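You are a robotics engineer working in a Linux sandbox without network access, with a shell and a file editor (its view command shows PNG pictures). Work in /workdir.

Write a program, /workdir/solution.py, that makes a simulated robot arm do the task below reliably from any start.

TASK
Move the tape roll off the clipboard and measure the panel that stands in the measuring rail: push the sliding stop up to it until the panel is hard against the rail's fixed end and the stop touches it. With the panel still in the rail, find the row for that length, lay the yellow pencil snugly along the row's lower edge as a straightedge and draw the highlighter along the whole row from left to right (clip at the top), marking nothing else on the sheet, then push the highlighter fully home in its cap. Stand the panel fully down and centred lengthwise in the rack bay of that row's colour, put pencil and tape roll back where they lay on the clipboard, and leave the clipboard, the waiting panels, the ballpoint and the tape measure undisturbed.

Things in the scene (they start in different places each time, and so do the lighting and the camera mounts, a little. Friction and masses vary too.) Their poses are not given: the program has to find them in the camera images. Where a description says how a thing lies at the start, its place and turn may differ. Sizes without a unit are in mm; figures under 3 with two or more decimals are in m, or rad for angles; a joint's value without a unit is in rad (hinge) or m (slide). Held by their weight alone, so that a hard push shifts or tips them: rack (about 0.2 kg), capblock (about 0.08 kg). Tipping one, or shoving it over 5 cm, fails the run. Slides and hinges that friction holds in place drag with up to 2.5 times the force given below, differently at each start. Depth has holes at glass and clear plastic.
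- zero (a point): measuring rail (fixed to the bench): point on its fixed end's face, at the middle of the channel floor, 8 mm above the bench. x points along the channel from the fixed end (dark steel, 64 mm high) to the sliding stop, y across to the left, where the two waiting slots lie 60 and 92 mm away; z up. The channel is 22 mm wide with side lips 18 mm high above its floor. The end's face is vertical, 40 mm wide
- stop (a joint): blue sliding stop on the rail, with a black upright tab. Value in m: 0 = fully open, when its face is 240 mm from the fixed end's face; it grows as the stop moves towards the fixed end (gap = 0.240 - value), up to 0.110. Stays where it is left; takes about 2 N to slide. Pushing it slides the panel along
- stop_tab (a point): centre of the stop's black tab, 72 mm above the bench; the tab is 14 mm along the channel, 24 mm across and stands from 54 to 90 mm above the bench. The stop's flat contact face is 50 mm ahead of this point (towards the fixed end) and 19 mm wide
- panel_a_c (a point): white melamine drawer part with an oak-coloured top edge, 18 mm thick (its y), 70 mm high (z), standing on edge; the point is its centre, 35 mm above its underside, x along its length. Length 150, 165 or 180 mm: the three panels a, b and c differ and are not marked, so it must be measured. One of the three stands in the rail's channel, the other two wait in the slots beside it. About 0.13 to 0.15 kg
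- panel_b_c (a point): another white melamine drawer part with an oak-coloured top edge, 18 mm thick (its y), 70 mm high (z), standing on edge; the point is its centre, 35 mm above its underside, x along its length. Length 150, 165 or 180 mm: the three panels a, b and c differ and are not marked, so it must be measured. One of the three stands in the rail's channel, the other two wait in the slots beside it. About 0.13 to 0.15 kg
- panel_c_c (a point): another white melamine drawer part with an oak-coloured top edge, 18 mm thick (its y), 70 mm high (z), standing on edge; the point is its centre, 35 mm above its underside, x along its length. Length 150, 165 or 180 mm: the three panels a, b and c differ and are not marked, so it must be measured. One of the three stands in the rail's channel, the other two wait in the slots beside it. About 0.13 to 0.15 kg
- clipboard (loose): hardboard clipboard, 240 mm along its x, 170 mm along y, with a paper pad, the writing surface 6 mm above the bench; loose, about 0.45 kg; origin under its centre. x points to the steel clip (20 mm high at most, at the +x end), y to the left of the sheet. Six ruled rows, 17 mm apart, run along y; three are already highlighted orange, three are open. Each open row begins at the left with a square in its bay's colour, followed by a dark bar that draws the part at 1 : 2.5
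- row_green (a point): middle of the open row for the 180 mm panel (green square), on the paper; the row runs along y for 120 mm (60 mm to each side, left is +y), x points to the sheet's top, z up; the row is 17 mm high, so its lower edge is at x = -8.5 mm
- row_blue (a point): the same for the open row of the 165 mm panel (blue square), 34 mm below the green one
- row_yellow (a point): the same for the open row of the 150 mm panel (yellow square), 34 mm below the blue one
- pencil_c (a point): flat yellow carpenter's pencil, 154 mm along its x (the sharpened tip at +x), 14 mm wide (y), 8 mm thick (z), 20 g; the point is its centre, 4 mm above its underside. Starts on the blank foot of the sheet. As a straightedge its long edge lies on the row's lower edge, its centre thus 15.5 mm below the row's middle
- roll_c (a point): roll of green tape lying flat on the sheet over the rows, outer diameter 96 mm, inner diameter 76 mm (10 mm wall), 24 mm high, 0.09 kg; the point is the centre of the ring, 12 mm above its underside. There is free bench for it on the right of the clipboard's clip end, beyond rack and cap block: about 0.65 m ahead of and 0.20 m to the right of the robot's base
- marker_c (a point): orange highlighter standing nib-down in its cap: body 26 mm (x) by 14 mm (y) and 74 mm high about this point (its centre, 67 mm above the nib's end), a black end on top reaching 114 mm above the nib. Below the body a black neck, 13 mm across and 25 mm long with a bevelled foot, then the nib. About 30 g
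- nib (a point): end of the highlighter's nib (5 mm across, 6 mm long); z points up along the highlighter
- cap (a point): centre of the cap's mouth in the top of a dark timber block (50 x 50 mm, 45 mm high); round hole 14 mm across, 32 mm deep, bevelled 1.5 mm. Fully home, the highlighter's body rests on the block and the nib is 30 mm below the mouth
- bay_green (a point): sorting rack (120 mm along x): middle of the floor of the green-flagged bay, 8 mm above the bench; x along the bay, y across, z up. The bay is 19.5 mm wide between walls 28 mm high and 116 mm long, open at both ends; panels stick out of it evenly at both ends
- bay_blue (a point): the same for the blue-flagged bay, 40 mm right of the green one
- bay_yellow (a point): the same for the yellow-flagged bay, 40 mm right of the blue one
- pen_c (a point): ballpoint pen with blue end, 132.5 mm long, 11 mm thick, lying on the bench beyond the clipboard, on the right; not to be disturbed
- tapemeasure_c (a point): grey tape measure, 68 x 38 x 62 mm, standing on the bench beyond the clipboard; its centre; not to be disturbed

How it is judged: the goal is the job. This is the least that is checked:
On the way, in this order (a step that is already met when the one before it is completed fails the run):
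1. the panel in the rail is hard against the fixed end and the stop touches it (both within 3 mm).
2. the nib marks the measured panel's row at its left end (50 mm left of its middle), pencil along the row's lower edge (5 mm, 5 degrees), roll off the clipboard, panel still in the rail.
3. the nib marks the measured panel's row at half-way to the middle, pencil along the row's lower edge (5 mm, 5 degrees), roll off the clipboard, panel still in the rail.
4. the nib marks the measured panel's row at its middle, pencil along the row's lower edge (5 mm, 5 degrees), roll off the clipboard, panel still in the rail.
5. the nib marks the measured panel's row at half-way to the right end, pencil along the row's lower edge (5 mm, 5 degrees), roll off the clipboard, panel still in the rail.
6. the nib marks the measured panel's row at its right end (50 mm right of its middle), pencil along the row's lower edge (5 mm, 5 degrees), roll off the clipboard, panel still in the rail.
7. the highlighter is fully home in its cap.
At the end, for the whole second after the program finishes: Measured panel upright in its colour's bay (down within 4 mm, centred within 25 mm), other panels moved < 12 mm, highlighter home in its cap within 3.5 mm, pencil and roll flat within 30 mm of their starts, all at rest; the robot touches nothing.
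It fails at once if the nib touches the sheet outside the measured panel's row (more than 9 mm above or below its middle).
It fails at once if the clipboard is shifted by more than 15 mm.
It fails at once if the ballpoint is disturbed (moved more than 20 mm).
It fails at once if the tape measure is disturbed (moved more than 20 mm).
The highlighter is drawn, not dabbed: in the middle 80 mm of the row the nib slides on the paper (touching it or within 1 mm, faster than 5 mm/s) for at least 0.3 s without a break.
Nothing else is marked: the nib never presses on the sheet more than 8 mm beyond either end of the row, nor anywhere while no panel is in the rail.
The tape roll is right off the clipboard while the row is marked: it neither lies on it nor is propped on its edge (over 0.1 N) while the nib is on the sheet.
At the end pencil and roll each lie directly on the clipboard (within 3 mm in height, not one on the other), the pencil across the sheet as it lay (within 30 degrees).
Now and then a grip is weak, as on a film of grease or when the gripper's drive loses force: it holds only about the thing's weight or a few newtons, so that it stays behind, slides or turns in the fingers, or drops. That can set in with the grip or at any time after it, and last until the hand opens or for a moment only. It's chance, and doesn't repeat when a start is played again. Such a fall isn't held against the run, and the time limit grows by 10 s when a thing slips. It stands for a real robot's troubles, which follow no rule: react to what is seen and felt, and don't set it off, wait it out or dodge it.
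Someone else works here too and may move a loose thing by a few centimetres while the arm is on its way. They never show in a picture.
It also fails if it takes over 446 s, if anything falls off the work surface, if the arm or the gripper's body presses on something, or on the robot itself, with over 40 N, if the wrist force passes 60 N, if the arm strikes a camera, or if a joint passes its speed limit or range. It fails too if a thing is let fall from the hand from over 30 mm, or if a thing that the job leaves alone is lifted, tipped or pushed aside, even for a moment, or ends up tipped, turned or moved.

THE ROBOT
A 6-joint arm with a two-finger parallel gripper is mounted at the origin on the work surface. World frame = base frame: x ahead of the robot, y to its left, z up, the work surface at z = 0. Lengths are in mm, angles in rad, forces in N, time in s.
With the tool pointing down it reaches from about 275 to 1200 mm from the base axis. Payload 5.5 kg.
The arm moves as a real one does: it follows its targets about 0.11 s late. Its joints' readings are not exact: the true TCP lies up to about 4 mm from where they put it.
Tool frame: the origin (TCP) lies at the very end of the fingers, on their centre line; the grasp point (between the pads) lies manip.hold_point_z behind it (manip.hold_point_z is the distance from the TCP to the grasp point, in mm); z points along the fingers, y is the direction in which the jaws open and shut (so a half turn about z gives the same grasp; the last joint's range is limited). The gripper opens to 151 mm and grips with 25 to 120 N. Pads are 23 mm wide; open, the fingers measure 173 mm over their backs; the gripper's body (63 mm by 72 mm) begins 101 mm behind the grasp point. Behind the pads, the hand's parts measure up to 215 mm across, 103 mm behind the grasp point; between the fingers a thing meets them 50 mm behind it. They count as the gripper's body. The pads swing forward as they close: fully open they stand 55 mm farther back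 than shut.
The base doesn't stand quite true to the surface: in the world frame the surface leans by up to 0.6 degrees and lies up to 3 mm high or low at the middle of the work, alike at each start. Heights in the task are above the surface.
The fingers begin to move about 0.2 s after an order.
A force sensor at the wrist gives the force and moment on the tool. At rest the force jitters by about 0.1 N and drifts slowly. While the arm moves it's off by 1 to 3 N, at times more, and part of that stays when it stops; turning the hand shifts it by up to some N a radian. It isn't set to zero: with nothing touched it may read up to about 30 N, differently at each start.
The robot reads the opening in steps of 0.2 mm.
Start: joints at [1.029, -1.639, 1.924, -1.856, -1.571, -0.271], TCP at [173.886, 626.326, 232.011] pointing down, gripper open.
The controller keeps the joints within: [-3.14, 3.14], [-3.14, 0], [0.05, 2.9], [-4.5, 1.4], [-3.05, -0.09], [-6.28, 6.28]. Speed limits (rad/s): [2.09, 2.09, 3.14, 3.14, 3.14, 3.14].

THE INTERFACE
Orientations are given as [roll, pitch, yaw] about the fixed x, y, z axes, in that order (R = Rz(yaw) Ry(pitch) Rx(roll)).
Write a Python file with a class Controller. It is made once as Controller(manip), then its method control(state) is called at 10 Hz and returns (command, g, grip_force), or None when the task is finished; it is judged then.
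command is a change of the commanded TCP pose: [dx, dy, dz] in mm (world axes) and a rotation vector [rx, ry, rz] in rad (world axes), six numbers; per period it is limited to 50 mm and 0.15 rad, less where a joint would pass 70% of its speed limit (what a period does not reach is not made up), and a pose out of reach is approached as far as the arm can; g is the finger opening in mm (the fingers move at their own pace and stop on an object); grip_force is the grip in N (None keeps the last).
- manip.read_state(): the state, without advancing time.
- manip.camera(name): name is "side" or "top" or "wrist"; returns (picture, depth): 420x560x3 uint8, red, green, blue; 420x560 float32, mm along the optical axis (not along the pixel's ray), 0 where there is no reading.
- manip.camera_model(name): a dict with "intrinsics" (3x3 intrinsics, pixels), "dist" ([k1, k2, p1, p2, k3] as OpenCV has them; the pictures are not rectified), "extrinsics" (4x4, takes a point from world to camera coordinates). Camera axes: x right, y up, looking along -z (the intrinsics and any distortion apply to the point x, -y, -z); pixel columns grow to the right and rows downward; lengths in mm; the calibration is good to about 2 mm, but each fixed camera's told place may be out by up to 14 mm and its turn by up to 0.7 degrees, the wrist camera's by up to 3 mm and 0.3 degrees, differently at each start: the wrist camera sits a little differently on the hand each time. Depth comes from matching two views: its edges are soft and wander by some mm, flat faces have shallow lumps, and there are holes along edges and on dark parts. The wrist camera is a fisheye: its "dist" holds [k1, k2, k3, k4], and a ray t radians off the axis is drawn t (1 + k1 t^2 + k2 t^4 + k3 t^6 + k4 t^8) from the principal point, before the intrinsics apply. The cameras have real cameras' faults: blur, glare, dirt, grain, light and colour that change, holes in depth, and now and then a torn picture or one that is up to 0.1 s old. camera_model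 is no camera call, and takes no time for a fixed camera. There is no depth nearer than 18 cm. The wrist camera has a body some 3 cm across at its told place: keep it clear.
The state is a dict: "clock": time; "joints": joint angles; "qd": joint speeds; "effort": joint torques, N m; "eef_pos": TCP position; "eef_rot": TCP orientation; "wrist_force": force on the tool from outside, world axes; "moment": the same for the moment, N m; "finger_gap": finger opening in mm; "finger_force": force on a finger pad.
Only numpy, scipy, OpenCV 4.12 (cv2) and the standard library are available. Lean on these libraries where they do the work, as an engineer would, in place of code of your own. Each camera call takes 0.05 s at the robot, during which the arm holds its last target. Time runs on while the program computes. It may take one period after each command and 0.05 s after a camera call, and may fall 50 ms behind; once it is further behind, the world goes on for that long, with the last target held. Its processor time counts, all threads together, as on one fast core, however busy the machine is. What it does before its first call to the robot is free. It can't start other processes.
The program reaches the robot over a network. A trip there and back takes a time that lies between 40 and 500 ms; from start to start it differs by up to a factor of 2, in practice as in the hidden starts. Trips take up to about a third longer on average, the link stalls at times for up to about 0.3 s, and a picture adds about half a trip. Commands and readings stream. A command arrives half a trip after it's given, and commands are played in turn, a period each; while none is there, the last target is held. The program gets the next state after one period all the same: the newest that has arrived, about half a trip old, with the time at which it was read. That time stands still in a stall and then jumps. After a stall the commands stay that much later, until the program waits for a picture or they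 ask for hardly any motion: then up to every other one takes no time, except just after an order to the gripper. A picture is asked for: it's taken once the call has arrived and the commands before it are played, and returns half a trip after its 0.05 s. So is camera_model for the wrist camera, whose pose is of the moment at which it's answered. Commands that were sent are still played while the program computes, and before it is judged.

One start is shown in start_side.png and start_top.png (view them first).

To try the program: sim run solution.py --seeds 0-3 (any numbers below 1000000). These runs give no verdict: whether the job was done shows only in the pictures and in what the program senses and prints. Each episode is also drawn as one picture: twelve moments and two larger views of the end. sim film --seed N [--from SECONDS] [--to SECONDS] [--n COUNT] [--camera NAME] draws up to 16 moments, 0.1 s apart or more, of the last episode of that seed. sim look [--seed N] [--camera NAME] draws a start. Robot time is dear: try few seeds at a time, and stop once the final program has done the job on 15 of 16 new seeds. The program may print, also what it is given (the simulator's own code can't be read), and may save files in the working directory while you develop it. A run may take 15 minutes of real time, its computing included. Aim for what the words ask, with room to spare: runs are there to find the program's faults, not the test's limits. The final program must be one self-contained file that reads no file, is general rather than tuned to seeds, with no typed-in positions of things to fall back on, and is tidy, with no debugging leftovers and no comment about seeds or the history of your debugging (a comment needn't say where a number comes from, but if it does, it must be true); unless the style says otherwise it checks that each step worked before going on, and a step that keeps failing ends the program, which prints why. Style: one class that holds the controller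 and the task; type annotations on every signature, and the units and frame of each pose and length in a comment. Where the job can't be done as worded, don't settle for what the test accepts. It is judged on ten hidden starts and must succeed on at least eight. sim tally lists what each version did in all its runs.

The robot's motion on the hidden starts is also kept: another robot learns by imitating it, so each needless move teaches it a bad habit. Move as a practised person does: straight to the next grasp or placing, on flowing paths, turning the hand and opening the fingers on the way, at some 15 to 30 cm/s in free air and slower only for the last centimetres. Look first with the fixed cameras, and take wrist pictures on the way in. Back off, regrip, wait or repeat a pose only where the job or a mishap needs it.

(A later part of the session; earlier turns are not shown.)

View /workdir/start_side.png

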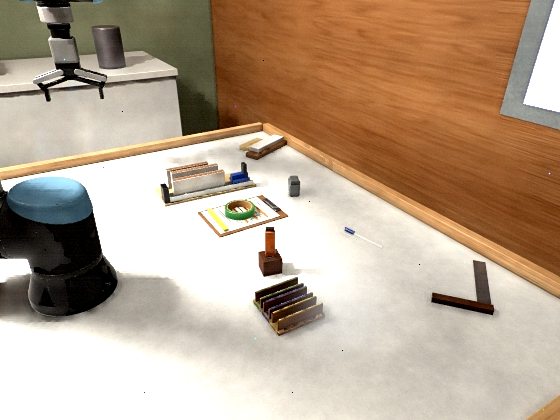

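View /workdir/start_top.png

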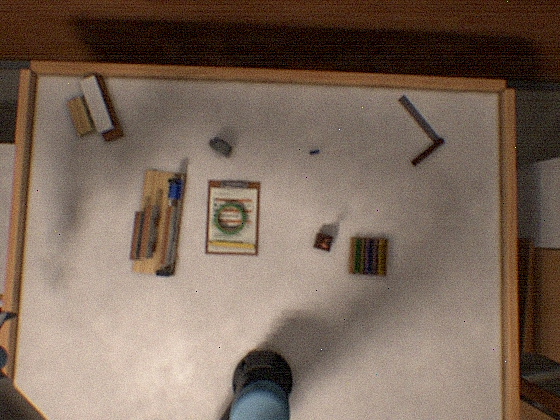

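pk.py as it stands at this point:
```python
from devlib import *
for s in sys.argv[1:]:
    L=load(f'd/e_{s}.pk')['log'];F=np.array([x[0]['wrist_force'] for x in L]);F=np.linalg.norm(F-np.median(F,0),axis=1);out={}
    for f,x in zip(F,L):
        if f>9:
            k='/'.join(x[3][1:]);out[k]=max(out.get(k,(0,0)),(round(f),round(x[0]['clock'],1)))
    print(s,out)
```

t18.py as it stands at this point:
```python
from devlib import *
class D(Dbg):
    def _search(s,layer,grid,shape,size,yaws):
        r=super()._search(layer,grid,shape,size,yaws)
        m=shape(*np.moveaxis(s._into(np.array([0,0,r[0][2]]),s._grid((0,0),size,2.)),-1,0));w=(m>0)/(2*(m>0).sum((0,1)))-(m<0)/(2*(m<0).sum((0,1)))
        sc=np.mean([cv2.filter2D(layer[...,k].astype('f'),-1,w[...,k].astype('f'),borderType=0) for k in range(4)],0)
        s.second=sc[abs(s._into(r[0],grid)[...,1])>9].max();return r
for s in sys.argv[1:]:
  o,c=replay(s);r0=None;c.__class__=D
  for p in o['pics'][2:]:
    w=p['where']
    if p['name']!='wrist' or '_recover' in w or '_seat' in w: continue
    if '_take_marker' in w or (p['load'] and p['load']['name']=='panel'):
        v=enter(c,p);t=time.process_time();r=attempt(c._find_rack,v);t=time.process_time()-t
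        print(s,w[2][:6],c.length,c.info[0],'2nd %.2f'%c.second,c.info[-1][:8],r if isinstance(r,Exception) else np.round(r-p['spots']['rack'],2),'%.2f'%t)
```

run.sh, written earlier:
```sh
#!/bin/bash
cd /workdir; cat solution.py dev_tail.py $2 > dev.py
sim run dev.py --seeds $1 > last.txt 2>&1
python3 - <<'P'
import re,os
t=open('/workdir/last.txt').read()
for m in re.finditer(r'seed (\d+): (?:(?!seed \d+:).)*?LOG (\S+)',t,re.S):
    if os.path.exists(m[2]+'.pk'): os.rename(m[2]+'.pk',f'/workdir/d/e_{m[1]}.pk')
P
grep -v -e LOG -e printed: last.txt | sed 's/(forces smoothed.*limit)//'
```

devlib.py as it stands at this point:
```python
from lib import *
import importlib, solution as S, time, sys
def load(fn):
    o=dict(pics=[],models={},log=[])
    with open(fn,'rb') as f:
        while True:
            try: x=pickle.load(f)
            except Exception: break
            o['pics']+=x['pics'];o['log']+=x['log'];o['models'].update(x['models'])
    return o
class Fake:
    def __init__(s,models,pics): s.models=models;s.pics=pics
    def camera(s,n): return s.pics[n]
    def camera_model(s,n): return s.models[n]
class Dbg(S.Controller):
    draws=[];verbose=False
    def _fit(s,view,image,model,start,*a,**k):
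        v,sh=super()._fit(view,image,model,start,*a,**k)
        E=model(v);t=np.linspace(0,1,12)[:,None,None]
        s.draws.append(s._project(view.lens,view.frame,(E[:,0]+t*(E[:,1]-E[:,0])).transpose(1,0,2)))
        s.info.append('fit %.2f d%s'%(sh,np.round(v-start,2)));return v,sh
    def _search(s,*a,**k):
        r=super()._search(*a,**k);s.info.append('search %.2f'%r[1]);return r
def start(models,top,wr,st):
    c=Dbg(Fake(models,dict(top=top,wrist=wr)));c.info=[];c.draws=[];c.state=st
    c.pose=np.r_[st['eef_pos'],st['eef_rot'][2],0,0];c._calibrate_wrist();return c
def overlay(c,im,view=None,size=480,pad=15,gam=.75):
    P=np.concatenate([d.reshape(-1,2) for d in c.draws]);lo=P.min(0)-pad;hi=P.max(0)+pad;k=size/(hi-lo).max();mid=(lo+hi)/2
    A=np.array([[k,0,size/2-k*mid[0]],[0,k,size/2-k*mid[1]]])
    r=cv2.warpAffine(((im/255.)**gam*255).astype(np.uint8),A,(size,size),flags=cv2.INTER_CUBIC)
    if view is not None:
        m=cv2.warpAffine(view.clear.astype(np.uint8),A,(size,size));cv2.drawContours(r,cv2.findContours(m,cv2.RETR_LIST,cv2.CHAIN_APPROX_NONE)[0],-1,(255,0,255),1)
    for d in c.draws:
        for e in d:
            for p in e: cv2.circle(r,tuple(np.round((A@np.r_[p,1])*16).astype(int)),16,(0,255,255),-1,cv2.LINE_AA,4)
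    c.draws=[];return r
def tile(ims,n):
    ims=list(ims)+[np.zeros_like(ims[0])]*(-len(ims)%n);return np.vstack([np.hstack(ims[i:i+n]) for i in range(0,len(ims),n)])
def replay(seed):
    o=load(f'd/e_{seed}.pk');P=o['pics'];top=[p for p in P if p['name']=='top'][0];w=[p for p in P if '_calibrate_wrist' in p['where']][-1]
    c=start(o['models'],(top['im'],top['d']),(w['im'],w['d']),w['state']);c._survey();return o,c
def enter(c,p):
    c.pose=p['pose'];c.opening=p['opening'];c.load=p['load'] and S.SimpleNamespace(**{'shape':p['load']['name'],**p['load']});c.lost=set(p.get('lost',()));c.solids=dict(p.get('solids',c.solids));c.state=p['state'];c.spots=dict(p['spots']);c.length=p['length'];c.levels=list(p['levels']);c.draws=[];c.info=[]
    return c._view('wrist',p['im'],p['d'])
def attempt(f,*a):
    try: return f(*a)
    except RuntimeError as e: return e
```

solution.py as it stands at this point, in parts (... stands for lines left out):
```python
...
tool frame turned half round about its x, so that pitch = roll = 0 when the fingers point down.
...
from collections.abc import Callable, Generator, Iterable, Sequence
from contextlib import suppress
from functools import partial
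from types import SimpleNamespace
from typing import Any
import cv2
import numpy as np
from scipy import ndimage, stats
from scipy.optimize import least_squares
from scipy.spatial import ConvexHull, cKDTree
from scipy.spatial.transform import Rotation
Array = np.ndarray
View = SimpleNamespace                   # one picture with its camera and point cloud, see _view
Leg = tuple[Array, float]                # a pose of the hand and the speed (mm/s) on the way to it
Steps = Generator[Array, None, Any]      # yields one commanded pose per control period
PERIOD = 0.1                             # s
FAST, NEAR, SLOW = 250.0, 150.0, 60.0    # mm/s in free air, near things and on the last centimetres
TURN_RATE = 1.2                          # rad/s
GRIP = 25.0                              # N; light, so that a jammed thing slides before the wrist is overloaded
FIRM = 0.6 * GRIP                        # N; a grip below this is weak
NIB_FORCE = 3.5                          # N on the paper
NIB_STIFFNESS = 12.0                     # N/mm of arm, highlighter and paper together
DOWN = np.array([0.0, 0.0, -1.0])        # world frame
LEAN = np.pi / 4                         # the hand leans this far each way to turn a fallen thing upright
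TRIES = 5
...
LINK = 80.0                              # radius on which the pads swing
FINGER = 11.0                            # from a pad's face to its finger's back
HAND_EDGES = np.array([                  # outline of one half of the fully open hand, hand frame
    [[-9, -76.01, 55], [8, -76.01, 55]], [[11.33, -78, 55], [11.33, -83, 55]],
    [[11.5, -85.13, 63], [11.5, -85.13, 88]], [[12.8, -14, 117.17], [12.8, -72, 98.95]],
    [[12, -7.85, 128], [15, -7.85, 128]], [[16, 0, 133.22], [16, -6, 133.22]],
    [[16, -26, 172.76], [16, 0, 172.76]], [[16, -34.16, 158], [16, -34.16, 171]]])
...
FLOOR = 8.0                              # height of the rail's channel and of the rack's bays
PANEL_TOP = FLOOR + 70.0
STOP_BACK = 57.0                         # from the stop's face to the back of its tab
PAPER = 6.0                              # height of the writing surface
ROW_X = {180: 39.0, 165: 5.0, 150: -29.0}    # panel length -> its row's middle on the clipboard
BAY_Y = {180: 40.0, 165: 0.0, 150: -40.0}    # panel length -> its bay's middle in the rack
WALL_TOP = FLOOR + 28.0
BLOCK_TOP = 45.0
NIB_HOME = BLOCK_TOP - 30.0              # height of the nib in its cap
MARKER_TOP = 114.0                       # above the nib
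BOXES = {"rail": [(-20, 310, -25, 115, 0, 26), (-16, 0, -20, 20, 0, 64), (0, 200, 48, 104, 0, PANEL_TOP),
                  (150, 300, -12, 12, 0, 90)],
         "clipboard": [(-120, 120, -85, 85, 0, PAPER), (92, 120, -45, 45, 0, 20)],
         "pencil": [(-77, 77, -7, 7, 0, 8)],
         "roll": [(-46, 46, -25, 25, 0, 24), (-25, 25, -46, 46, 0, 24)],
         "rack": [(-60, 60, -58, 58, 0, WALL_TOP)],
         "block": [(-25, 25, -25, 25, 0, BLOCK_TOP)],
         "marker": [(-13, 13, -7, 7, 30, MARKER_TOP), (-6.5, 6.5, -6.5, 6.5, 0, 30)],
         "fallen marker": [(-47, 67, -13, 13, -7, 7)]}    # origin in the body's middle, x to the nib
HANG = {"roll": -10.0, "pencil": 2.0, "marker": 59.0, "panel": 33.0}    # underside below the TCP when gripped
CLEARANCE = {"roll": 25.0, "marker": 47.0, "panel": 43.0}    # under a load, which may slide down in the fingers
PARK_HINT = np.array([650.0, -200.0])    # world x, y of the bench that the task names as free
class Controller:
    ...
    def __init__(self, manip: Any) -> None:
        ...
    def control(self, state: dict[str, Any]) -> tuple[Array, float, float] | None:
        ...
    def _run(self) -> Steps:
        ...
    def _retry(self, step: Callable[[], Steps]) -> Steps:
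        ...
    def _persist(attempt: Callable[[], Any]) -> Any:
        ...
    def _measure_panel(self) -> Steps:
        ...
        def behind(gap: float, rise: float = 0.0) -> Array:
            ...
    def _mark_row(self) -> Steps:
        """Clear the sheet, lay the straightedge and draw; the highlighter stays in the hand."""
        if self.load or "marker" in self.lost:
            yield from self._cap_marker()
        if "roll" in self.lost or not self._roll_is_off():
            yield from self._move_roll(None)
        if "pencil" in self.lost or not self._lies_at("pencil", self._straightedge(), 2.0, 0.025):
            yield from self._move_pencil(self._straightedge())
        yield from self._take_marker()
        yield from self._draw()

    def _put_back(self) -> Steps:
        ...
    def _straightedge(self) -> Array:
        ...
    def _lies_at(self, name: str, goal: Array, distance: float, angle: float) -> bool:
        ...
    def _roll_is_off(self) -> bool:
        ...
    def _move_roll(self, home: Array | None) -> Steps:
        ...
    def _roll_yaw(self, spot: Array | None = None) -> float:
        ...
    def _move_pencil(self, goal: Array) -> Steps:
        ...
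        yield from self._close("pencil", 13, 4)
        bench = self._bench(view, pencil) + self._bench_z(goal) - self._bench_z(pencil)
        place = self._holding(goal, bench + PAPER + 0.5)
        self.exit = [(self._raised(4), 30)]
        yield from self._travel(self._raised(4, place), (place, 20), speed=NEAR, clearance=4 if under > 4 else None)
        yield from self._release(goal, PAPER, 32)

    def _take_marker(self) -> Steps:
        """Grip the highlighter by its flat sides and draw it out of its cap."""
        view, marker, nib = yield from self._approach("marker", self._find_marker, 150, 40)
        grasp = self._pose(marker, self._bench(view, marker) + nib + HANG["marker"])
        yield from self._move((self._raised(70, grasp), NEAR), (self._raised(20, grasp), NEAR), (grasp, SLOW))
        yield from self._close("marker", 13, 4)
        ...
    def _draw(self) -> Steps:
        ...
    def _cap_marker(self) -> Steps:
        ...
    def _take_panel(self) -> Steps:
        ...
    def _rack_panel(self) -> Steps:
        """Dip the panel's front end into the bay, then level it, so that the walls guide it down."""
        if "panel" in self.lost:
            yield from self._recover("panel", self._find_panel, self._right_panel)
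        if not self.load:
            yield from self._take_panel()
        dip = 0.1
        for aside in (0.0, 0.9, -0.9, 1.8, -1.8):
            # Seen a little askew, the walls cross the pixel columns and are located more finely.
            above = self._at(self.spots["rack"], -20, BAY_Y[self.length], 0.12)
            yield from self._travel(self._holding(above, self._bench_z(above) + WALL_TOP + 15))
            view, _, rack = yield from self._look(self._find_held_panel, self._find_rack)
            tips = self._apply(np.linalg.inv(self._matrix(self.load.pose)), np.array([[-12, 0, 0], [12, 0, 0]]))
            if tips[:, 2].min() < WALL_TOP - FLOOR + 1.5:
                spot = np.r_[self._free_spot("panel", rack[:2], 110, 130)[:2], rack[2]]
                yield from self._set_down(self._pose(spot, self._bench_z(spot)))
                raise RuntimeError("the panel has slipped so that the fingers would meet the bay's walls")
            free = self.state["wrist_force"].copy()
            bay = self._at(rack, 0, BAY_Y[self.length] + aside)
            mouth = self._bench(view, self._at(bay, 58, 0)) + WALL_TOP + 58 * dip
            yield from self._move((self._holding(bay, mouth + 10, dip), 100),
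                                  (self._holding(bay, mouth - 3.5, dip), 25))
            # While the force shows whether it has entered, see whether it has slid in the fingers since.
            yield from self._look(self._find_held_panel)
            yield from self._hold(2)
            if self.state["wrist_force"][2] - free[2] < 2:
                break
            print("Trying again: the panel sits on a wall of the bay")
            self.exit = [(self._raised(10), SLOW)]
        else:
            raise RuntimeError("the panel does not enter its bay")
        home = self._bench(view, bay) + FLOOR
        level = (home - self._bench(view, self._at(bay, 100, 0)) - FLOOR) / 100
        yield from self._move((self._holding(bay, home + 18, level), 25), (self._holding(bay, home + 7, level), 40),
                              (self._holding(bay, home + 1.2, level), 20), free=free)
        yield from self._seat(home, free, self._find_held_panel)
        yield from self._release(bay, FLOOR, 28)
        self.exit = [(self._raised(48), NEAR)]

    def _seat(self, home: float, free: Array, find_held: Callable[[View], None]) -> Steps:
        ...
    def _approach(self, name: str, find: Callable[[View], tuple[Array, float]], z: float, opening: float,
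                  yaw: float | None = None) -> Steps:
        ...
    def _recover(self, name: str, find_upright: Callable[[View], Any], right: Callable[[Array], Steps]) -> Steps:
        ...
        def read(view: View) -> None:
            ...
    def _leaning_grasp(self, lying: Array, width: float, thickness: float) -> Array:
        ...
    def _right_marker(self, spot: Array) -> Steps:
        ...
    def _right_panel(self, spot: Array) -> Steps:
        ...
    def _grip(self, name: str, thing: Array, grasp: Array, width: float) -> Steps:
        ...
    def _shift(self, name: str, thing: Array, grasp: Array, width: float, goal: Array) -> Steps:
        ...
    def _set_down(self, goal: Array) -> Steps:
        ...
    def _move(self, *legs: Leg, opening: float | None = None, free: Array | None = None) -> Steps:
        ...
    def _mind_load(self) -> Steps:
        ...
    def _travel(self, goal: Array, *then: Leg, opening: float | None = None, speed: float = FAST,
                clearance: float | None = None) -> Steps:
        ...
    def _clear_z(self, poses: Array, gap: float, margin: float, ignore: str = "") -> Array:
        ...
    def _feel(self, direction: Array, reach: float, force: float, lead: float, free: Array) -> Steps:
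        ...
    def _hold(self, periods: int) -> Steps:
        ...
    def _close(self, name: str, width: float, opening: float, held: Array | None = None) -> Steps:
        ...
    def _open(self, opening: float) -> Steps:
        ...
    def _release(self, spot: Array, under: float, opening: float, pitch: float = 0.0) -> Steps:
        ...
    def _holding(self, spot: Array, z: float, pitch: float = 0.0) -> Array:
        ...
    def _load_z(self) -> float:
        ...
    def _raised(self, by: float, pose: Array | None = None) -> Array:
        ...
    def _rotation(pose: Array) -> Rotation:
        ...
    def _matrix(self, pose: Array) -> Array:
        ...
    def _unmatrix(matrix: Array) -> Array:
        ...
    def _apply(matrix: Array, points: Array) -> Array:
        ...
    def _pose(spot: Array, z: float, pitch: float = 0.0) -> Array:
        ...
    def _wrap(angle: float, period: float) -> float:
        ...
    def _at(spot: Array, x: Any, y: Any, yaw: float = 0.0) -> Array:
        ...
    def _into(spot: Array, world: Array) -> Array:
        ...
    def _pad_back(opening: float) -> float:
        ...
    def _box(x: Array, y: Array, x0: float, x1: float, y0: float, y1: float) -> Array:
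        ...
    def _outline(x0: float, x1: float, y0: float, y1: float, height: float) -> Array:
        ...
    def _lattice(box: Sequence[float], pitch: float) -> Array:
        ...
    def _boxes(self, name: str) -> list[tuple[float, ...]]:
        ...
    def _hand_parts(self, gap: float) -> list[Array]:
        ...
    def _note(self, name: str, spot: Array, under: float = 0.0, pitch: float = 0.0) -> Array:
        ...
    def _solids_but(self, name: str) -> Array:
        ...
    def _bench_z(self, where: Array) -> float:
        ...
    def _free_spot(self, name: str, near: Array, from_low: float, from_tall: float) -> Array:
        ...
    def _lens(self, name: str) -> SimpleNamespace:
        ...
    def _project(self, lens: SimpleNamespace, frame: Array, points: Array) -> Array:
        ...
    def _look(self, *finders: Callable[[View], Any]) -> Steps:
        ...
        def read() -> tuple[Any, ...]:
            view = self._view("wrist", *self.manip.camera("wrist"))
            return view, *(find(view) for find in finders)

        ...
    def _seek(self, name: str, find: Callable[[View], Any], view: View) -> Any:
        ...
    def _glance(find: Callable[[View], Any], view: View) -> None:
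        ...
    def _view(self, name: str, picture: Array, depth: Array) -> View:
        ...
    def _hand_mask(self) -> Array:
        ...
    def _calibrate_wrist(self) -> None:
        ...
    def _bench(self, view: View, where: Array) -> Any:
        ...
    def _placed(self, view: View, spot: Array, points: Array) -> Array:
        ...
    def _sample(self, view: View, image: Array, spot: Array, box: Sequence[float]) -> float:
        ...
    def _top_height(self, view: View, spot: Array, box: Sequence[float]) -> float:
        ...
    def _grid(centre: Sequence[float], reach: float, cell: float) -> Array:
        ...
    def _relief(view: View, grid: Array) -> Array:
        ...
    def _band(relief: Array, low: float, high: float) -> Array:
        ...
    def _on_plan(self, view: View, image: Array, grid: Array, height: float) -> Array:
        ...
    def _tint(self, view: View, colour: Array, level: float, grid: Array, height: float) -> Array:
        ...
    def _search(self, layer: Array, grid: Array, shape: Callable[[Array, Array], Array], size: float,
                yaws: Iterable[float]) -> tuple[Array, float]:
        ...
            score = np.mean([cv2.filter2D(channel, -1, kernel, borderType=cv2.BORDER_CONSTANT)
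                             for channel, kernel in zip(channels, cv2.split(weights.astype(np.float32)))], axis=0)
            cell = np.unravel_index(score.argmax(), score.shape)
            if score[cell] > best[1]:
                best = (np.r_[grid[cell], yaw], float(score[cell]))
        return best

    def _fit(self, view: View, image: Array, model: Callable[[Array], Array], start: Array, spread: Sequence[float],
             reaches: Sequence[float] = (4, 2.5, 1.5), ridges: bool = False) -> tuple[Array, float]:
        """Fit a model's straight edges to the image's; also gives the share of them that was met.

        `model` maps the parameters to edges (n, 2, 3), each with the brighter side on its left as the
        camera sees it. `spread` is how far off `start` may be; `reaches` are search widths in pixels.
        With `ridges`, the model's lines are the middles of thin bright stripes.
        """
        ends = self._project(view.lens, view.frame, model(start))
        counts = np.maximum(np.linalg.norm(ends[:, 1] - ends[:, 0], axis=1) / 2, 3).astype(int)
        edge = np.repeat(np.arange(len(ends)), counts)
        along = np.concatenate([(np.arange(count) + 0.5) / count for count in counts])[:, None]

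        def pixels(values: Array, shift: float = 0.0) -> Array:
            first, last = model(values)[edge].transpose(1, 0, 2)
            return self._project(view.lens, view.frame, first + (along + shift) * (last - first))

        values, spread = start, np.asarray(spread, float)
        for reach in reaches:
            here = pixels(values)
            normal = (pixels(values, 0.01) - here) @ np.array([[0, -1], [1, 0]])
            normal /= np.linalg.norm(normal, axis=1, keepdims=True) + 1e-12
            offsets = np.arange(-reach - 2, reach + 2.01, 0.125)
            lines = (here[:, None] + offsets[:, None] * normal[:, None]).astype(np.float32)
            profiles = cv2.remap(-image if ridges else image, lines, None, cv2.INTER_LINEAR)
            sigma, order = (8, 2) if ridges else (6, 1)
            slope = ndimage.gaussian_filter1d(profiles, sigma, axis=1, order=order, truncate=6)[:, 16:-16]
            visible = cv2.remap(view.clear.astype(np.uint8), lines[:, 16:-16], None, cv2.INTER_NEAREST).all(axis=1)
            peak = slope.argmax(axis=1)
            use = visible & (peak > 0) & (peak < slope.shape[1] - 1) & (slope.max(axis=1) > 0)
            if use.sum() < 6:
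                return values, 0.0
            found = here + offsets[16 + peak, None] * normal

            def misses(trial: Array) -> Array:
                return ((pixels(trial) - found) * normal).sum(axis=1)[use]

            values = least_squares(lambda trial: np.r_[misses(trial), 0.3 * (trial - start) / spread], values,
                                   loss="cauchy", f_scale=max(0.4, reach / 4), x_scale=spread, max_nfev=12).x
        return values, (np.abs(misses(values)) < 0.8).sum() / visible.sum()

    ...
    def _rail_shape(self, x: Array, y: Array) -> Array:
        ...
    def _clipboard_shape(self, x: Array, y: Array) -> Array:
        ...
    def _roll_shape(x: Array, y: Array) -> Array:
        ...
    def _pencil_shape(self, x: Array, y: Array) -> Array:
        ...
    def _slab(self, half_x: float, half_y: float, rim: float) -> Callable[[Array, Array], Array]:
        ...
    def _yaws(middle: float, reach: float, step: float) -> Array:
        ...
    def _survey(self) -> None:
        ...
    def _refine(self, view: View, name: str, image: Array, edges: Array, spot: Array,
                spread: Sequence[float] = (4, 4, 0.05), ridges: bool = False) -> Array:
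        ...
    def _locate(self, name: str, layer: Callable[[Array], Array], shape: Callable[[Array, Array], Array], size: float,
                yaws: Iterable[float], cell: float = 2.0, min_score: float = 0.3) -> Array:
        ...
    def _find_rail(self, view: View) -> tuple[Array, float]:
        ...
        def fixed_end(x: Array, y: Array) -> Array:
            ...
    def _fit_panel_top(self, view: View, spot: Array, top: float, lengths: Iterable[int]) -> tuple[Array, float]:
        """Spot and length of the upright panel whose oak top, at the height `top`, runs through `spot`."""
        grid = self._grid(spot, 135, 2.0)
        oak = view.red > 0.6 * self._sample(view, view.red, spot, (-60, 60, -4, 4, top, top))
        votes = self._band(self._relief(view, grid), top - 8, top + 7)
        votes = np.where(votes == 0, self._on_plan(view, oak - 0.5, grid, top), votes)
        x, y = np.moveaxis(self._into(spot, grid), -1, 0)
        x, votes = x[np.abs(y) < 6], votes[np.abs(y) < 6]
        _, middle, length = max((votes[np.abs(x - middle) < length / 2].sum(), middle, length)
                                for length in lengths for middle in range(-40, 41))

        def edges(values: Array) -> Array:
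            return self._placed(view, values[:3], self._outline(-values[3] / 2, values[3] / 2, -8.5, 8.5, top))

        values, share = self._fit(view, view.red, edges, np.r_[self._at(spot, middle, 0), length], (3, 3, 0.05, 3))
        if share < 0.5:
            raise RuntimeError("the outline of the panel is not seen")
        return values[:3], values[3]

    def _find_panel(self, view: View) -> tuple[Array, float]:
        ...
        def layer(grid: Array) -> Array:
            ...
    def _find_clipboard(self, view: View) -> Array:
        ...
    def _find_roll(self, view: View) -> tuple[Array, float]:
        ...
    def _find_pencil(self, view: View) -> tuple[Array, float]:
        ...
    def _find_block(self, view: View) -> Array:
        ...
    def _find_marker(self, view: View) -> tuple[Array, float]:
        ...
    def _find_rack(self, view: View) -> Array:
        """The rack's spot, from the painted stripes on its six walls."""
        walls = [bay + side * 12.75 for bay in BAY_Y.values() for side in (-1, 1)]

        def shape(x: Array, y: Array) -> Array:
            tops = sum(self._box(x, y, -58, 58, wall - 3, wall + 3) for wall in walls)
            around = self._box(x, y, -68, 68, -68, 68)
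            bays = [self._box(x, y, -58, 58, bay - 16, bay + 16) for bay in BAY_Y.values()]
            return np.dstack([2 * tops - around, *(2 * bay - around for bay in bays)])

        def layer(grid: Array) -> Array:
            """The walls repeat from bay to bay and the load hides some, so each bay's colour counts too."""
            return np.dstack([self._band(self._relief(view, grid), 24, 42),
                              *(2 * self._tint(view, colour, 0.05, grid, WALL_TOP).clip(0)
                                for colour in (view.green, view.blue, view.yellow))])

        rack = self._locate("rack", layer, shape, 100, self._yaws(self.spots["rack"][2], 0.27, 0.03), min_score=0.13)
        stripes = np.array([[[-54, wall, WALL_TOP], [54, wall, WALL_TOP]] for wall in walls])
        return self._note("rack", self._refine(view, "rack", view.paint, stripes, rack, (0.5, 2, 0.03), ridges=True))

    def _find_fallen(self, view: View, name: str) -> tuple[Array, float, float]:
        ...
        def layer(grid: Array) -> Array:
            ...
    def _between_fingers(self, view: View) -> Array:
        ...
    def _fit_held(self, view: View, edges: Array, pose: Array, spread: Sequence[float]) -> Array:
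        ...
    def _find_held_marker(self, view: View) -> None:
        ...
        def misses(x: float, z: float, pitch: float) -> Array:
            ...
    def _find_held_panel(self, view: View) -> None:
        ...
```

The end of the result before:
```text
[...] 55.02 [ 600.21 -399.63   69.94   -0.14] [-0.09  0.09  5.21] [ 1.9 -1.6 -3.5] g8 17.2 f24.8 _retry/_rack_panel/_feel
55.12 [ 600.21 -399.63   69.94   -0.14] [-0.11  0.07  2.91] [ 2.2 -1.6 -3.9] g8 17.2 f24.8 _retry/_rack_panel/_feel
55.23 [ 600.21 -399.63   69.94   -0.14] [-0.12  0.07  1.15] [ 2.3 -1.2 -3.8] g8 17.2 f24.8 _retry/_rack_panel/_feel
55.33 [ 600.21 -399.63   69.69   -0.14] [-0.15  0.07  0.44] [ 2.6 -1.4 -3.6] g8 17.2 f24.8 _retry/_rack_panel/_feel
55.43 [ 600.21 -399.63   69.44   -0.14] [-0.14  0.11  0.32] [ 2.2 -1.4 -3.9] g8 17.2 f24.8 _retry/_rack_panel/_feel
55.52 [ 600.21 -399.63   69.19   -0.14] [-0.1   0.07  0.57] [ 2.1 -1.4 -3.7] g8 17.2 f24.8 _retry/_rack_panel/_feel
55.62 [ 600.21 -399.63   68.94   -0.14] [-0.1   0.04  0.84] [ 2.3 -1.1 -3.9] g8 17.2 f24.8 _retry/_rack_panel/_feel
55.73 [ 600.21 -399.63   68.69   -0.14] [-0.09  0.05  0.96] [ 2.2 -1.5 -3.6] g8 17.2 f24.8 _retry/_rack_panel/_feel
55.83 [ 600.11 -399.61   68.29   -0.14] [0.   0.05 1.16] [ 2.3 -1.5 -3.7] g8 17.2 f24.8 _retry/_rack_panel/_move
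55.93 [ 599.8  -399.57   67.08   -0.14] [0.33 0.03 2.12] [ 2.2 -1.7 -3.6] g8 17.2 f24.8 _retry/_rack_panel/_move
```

```bash
cd /workdir && python3 - <<'E'
exec(open('ed.py').read())
rep('''            yield from self._hold(2)
            if self.state["wrist_force"][2] - free[2] < 2:''','''            if self.state["wrist_force"][2] - free[2] < 3:''')
rep('''            # While the force shows whether it has entered, see whether it has slid in the fingers since.
''','''            # The picture shows whether the panel has slid in the fingers, the force whether it has entered.
''')
rep('''            view = self._view("wrist", *self.manip.camera("wrist"))
''','''            view = self._view("wrist", *self.manip.camera("wrist"))
            self.state = self.manip.read_state()
''')
done()
E
cat >> stat.py.txt <<'E'
    def _look(s,*f):
        t=s.state['clock'];r=yield from super()._look(*f)
        if s.load and s.load.name=='panel': print('look',round(s.state['clock']-t,2),np.round(s.state['eef_pos']-s.pose[:3],2),np.round(s.state['wrist_force'],1),np.round(s.load.pose,3)[[0,2,4]])
        return r
E
cp stat.py.txt i1.py; sed -i 's/^class Fake:/class Fake:\n    def read_state(s): return {}/' devlib.py; ./run.sh 29-32 i1.py; python3 pk.py 29 30 31 32
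```

```text
seed 29: ran (76.9 s, 2.28 s of it while the program computed)
  peaks : {'wrist_N': 19.39, 'joint_speed': 0.45}
    The panel measures 151.8 mm: it is the 150 mm part
    seat marker 0.12 [  0. -59.   0.]
    look 0.81 [-0.06  0.11 -0.11] [-2.8  0.8 -2.2] [-1.1610e+00 -3.2872e+01  9.0000e-03]
    look 0.81 [-0.08  0.12 -0.11] [-3.2  0.4 -2.3] [-9.1400e-01 -3.2998e+01  5.0000e-03]
    seat panel 0.77 [-9.1400e-01 -3.2998e+01  5.0000e-03]
    Done
seed 30: ran (80.01 s, 2.29 s of it while the program computed)
  peaks : {'wrist_N': 21.19, 'joint_speed': 0.38}
    The panel measures 165.3 mm: it is the 165 mm part
    seat marker 0.11 [  0. -59.   0.]
    look 0.76 [-0.09  0.11 -0.14] [ 2.  -3.7  3.6] [-2.1220e+00 -3.7713e+01  1.5000e-02]
    look 0.75 [-0.09  0.12 -0.17] [ 2.4 -3.8  3.7] [-1.5940e+00 -3.7848e+01  8.0000e-03]
    seat panel -0.11 [-1.5940e+00 -3.7848e+01  8.0000e-03]
    Done
seed 31: ran (81.31 s, 2.23 s of it while the program computed)
  peaks : {'wrist_N': 23.32, 'joint_speed': 0.45}; upsets: ['rack was moved 18 mm at 55.7 s']
    The panel measures 180.2 mm: it is the 180 mm part
    seat marker 0.11 [  0. -59.   0.]
    look 0.92 [-0.08  0.11 -0.17] [-4.6 -3.3 -0.4] [-3.2470e+00 -3.3252e+01  1.2000e-02]
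    look 0.88 [-0.08  0.08 -0.14] [-4.7 -3.7 -0.8] [-3.0410e+00 -3.3335e+01  1.0000e-02]
    seat panel -0.18 [-3.0410e+00 -3.3335e+01  1.0000e-02]
    Done
seed 32: ran (84.68 s, 2.24 s of it while the program computed)
  peaks : {'wrist_N': 21.3, 'joint_speed': 0.29}
    The panel measures 179.8 mm: it is the 180 mm part
    seat marker 0.06 [  0. -59.   0.]
    look 0.97 [-0.1   0.12 -0.15] [ 1.3 -0.6  1.5] [-3.3840e+00 -3.3219e+01  1.4000e-02]
    look 0.96 [-0.06  0.09 -0.09] [ 1.2 -0.9  1.8] [-3.1750e+00 -3.3339e+01  1.2000e-02]
    seat panel -0.21 [-3.1750e+00 -3.3339e+01  1.2000e-02]
    Done
seed 29 drawn, picture: /workdir/pics/film_51_29.png
seed 30 drawn, picture: /workdir/pics/film_51_30.png
seed 31 drawn, picture: /workdir/pics/film_51_31.png
seed 32 drawn, picture: /workdir/pics/film_51_32.png
4 run
29 {'_measure_panel/_feel': (14, 9.5), '_mark_row/_move_roll/_approach/_travel/_move': (18, 9.8), '_cap_marker/_release/_open': (11, 43.8), '_rack_panel/_release/_open': (11, 58.9)}
30 {'_measure_panel/_feel': (17, 9.0), '_mark_row/_move_roll/_approach/_travel/_move': (21, 9.3), '_cap_marker/_release/_open': (11, 46.6), '_rack_panel/_travel/_move': (14, 52.5), '_rack_panel/_release/_open': (12, 62.4)}
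31 {'_measure_panel/_feel': (17, 9.0), '_mark_row/_move_roll/_approach/_travel/_move': (24, 9.4), '_mark_row/_move_roll/_travel/_move': (10, 14.0), '_mark_row/_move_pencil/_travel/_move': (23, 21.1), '_cap_marker/_release/_open': (12, 45.8), '_rack_panel/_release/_open': (15, 62.7), '_put_back/_move_pencil/_travel/_move': (21, 68.3)}
32 {'_measure_panel/_feel': (15, 9.2), '_mark_row/_move_roll/_approach/_travel/_move': (21, 9.6), '_mark_row/_move_roll/_travel/_move': (13, 13.8), '_cap_marker/_release/_open': (14, 47.5), '_rack_panel/_release/_hold': (10, 64.4), '_rack_panel/_release/_open': (15, 64.7)}
```

```bash
cd /workdir && python3 - <<'E'
exec(open('ed.py').read())
between("            # The picture shows whether the panel has slid","            self.exit = [(self._raised(10), SLOW)]\n        else",
'''            # The picture shows whether panel or rack has shifted since, the force whether the panel has entered.
            yield from self._look(self._find_held_panel, partial(self._glance, self._find_rack))
            shift = np.abs(self._into(rack, self.spots["rack"][:2]))
            if self.state["wrist_force"][2] - free[2] < 3 and (shift < [18, 8]).all():
                break
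            print("Trying again: the panel has missed its bay")
''')
done()
E
python3 t18.py 29 30 31 32; cat > ends.py <<'E'
import sys,glob,cv2,numpy as np,os
ims=[]
for s in sys.argv[1:]:
    f=max(glob.glob(f'pics/film_*_{s}.png'),key=os.path.getmtime);im=cv2.imread(f)
    a=cv2.resize(im[820:1030,750:1090],None,fx=2,fy=2,interpolation=cv2.INTER_CUBIC);b=cv2.resize(im[820:960,220:380],(480,420),interpolation=cv2.INTER_CUBIC)
    r=np.hstack([a,b]);r=np.clip(r*(190/np.percentile(r,80)),0,255).astype(np.uint8);cv2.putText(r,s,(4,24),0,.8,(0,0,255),2);ims.append(r)
ims+=[ims[0]*0]*(len(ims)%2)
cv2.imwrite('v.png',np.vstack([np.hstack(ims[i:i+2]) for i in range(0,len(ims),2)]))
E
python3 ends.py 29 30 31 32
```

View /workdir/v.png

```text
29 _mark_ 150 search 0.13 2nd 0.06 search 0 the rack is not seen 0.29
29 _rack_ 150 search 0.29 2nd 0.15 fit 0.95 [ 0.    5.9  -0.05] 0.32
29 _rack_ 150 search 0.18 2nd 0.09 fit 0.85 [12.   -0.54 -0.  ] 0.32
30 _mark_ 165 search 0.33 2nd 0.14 fit 0.66 [ 8.    4.14 -0.01] 0.32
30 _rack_ 165 search 0.28 2nd 0.11 fit 1.00 [0.   0.36 0.  ] 0.31
30 _rack_ 165 search 0.21 2nd 0.09 fit 0.83 [24.   -3.92  0.  ] 0.32
31 _mark_ 180 search 0.04 2nd 0.02 search 0 the rack is not seen 0.28
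31 _rack_ 180 search 0.24 2nd 0.11 fit 0.76 [18.   12.25  0.04] 0.34
31 _rack_ 180 search 0.11 2nd 0.05 search 0 the rack is not seen 0.29
32 _mark_ 180 search 0.24 2nd 0.15 fit 1.00 [ -2.01 -22.74  -0.05] 0.31
32 _rack_ 180 search 0.35 2nd 0.17 fit 0.88 [18.    0.98  0.  ] 0.32
32 _rack_ 180 search 0.20 2nd 0.10 fit 0.86 [-4.  -0.5  0. ] 0.32
```

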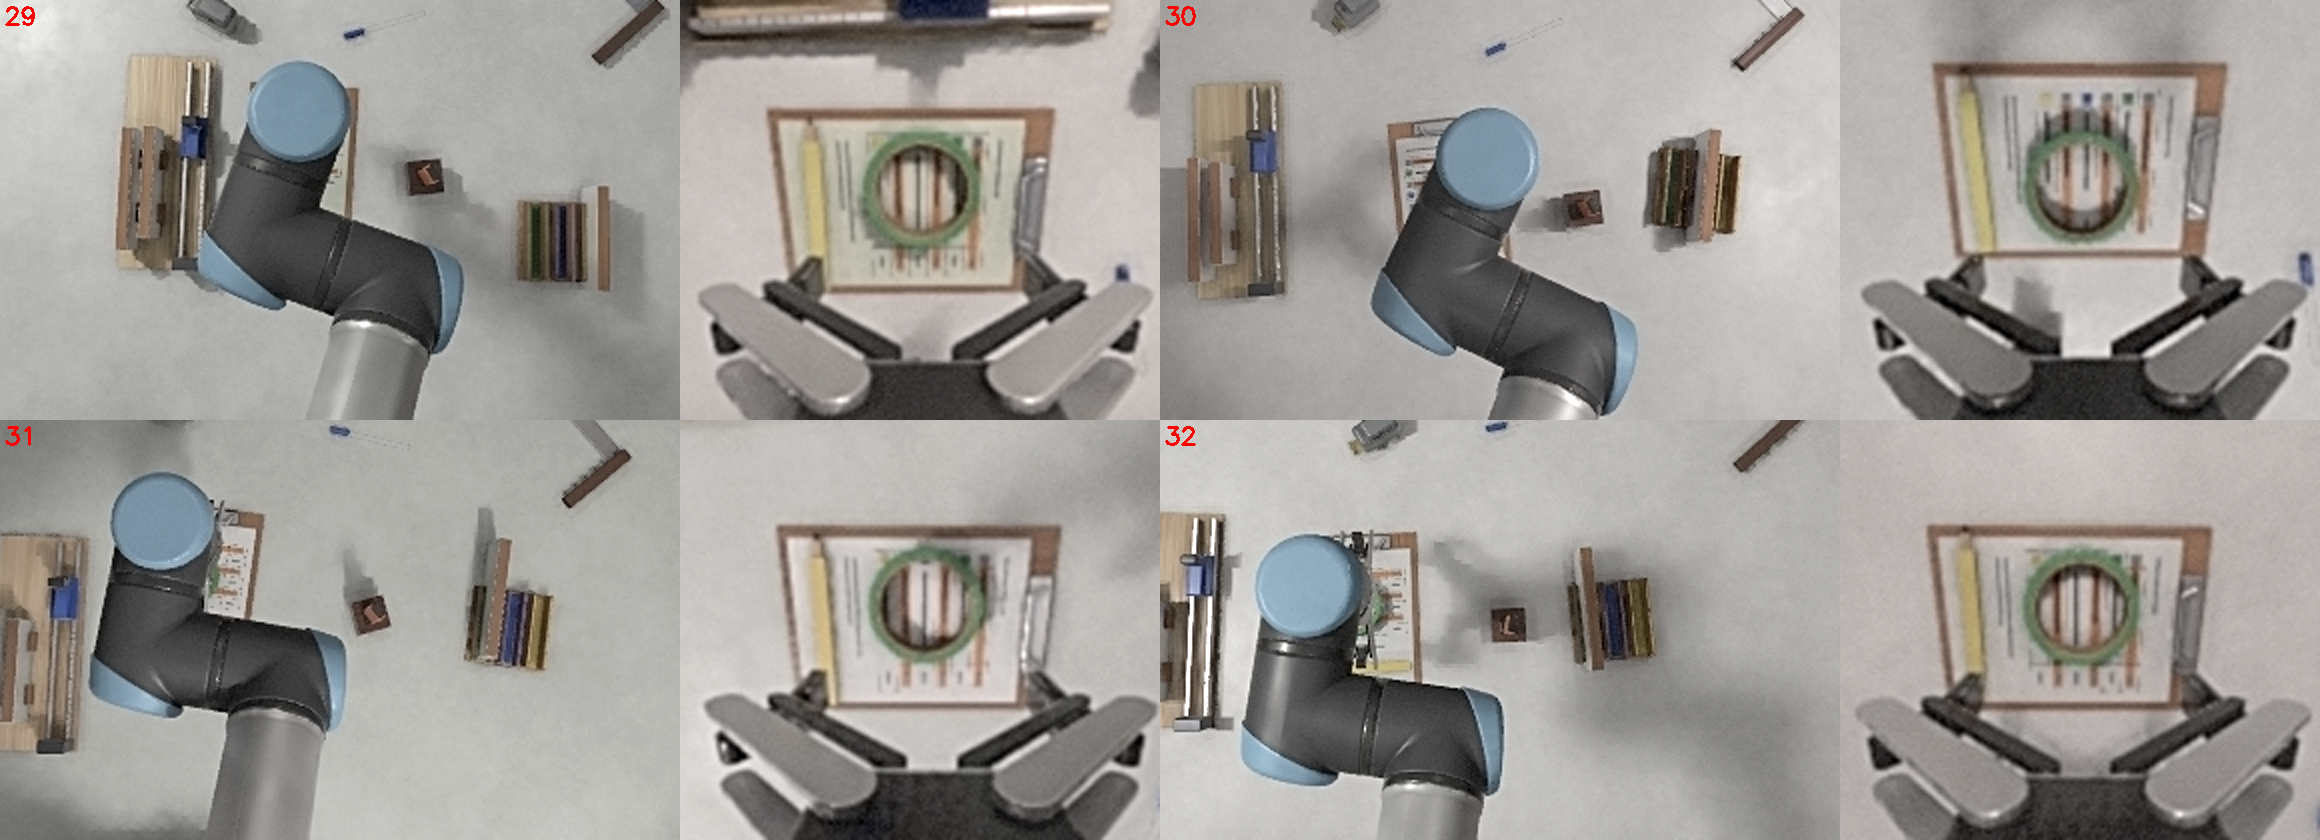

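```bash
cd /workdir && python3 - <<'E'
exec(open('ed.py').read())
between("        x, y = np.moveaxis(self._into(spot, grid), -1, 0)\n        x, votes","\n        def edges(values","        spot, length = self._centre(spot, grid, votes, [0], 6, lengths)\n")
rep("np.r_[self._at(spot, middle, 0), length], (3, 3, 0.05, 3))","np.r_[spot, length], (3, 3, 0.05, 3))")
rep("    def _fit(self, view",'''    def _centre(self, spot: Array, grid: Array, votes: Array, lines: Sequence[float], reach: float,
                lengths: Iterable[int]) -> tuple[Array, int]:
        """Slide a spot along its x to the middle of the stretch, of one of `lengths`, that has the most votes.

        The votes that count are those on the plan within `reach` mm of the lines y = `lines` in the spot's frame.
        """
        x, y = np.moveaxis(self._into(spot, grid), -1, 0)
        on_line = (np.abs(y[..., None] - lines) < reach).any(axis=-1)
        x, votes = x[on_line], votes[on_line]
        _, middle, length = max((votes[np.abs(x - middle) < length / 2].sum(), middle, length)
                                for length in lengths for middle in range(-40, 41))
        return self._at(spot, middle, 0), length

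    def _fit(self, view''')
rep("        stripes = np.array([[[-54","""        grid = self._grid(rack, 110, 1.5)
        votes = self._band(self._relief(view, grid), 24, 42) + self._tint(view, view.paint, 0.05, grid, WALL_TOP)
        rack, _ = self._centre(rack, grid, votes, walls, 2, [116])
        stripes = np.array([[[-54""")
done()
E
cat > t20.py <<'E'
from devlib import *
ims=[]
for s in sys.argv[1:]:
  o,c=replay(s);r0=None;out=[]
  for p in o['pics'][2:]:
    w=p['where']
    if p['name']!='wrist' or '_recover' in w or '_seat' in w: continue
    if '_take_marker' in w or (p['load'] and p['load']['name']=='panel'):
        v=enter(c,p);r=attempt(c._find_rack,v)
        if isinstance(r,Exception): out.append('-');continue
        if r0 is None: r0=r
        out.append('%s %s %s'%(w[2][1],c.info[-1][4:8],np.round(c._into(r0,r)[:2],1)))
        if p['load'] and not any(o[0]=='r' for o in out[:-1]): im=overlay(c,p['im'],None,320);cv2.putText(im,s,(2,14),0,.5,(255,0,0));ims.append(im)
  print(s,out)
save('v.png',tile(ims,6))
E
python3 t20.py 0 1 2 3 5 6 7 8 9 20 21 22 24 25 26 27 28 29 30 31 32
```

View /workdir/v.png

```text
0 ['m 1.00 [0. 0.]', 'r 1.00 [-0.1 -0.7]']
1 ['m 0.66 [0. 0.]', 'r 1.00 [-2.5  0.7]']
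2 ['-', 'r 1.00 [0. 0.]', 'r 1.00 [-0.5 -0. ]']
3 ['m 1.00 [0. 0.]', 'r 1.00 [-1.4 -1.2]']
5 ['m 0.91 [0. 0.]', 'r 1.00 [-1.3 -0.7]', 'r 1.00 [-1.9 -0.3]', 'r 1.00 [-1.8 -0.3]']
6 ['m 1.00 [0. 0.]', 'r 1.00 [-1.5 -0.2]']
7 ['-', 'r 1.00 [0. 0.]']
8 ['m 1.00 [0. 0.]', 'm 1.00 [-0.5  0.1]', 'r 1.00 [-1.   0.8]']
9 ['m 0.96 [0. 0.]', 'm 0.98 [-0.   0.2]', 'm 0.99 [0.5 0.1]', 'r 1.00 [-1.1 -0.5]', 'r 1.00 [-1.   0.2]', 'r 1.00 [-2.   0.2]', 'r 1.00 [-2.   0.5]', 'r 1.00 [-2.4  0.5]']
20 ['m 0.88 [0. 0.]', 'r 1.00 [-1.4  0.5]']
21 ['m 0.98 [0. 0.]', 'r 1.00 [-1.2 -1.6]']
22 ['m 1.00 [0. 0.]', 'm 1.00 [0. 0.]', 'r 1.00 [-0.9  0.3]']
24 ['-', 'r 1.00 [0. 0.]']
25 ['m 1.00 [0. 0.]', 'r 1.00 [-0.9  0.2]']
26 ['m 1.00 [0. 0.]', 'r 1.00 [-1.  -0.3]']
27 ['-', 'r 1.00 [0. 0.]']
28 ['m 0.82 [0. 0.]', 'r 1.00 [-2.7 -0.7]']
29 ['-', 'r 0.98 [0. 0.]', 'r 0.99 [2.  0.1]']
30 ['m 0.66 [0. 0.]', 'r 1.00 [-3.1  0.3]', 'r 1.00 [-2.7  0.1]']
31 ['-', 'r 1.00 [0. 0.]', '-']
32 ['m 1.00 [0. 0.]', 'r 1.00 [-1.  -0.2]', 'r 1.00 [ 0.  -0.5]']
```

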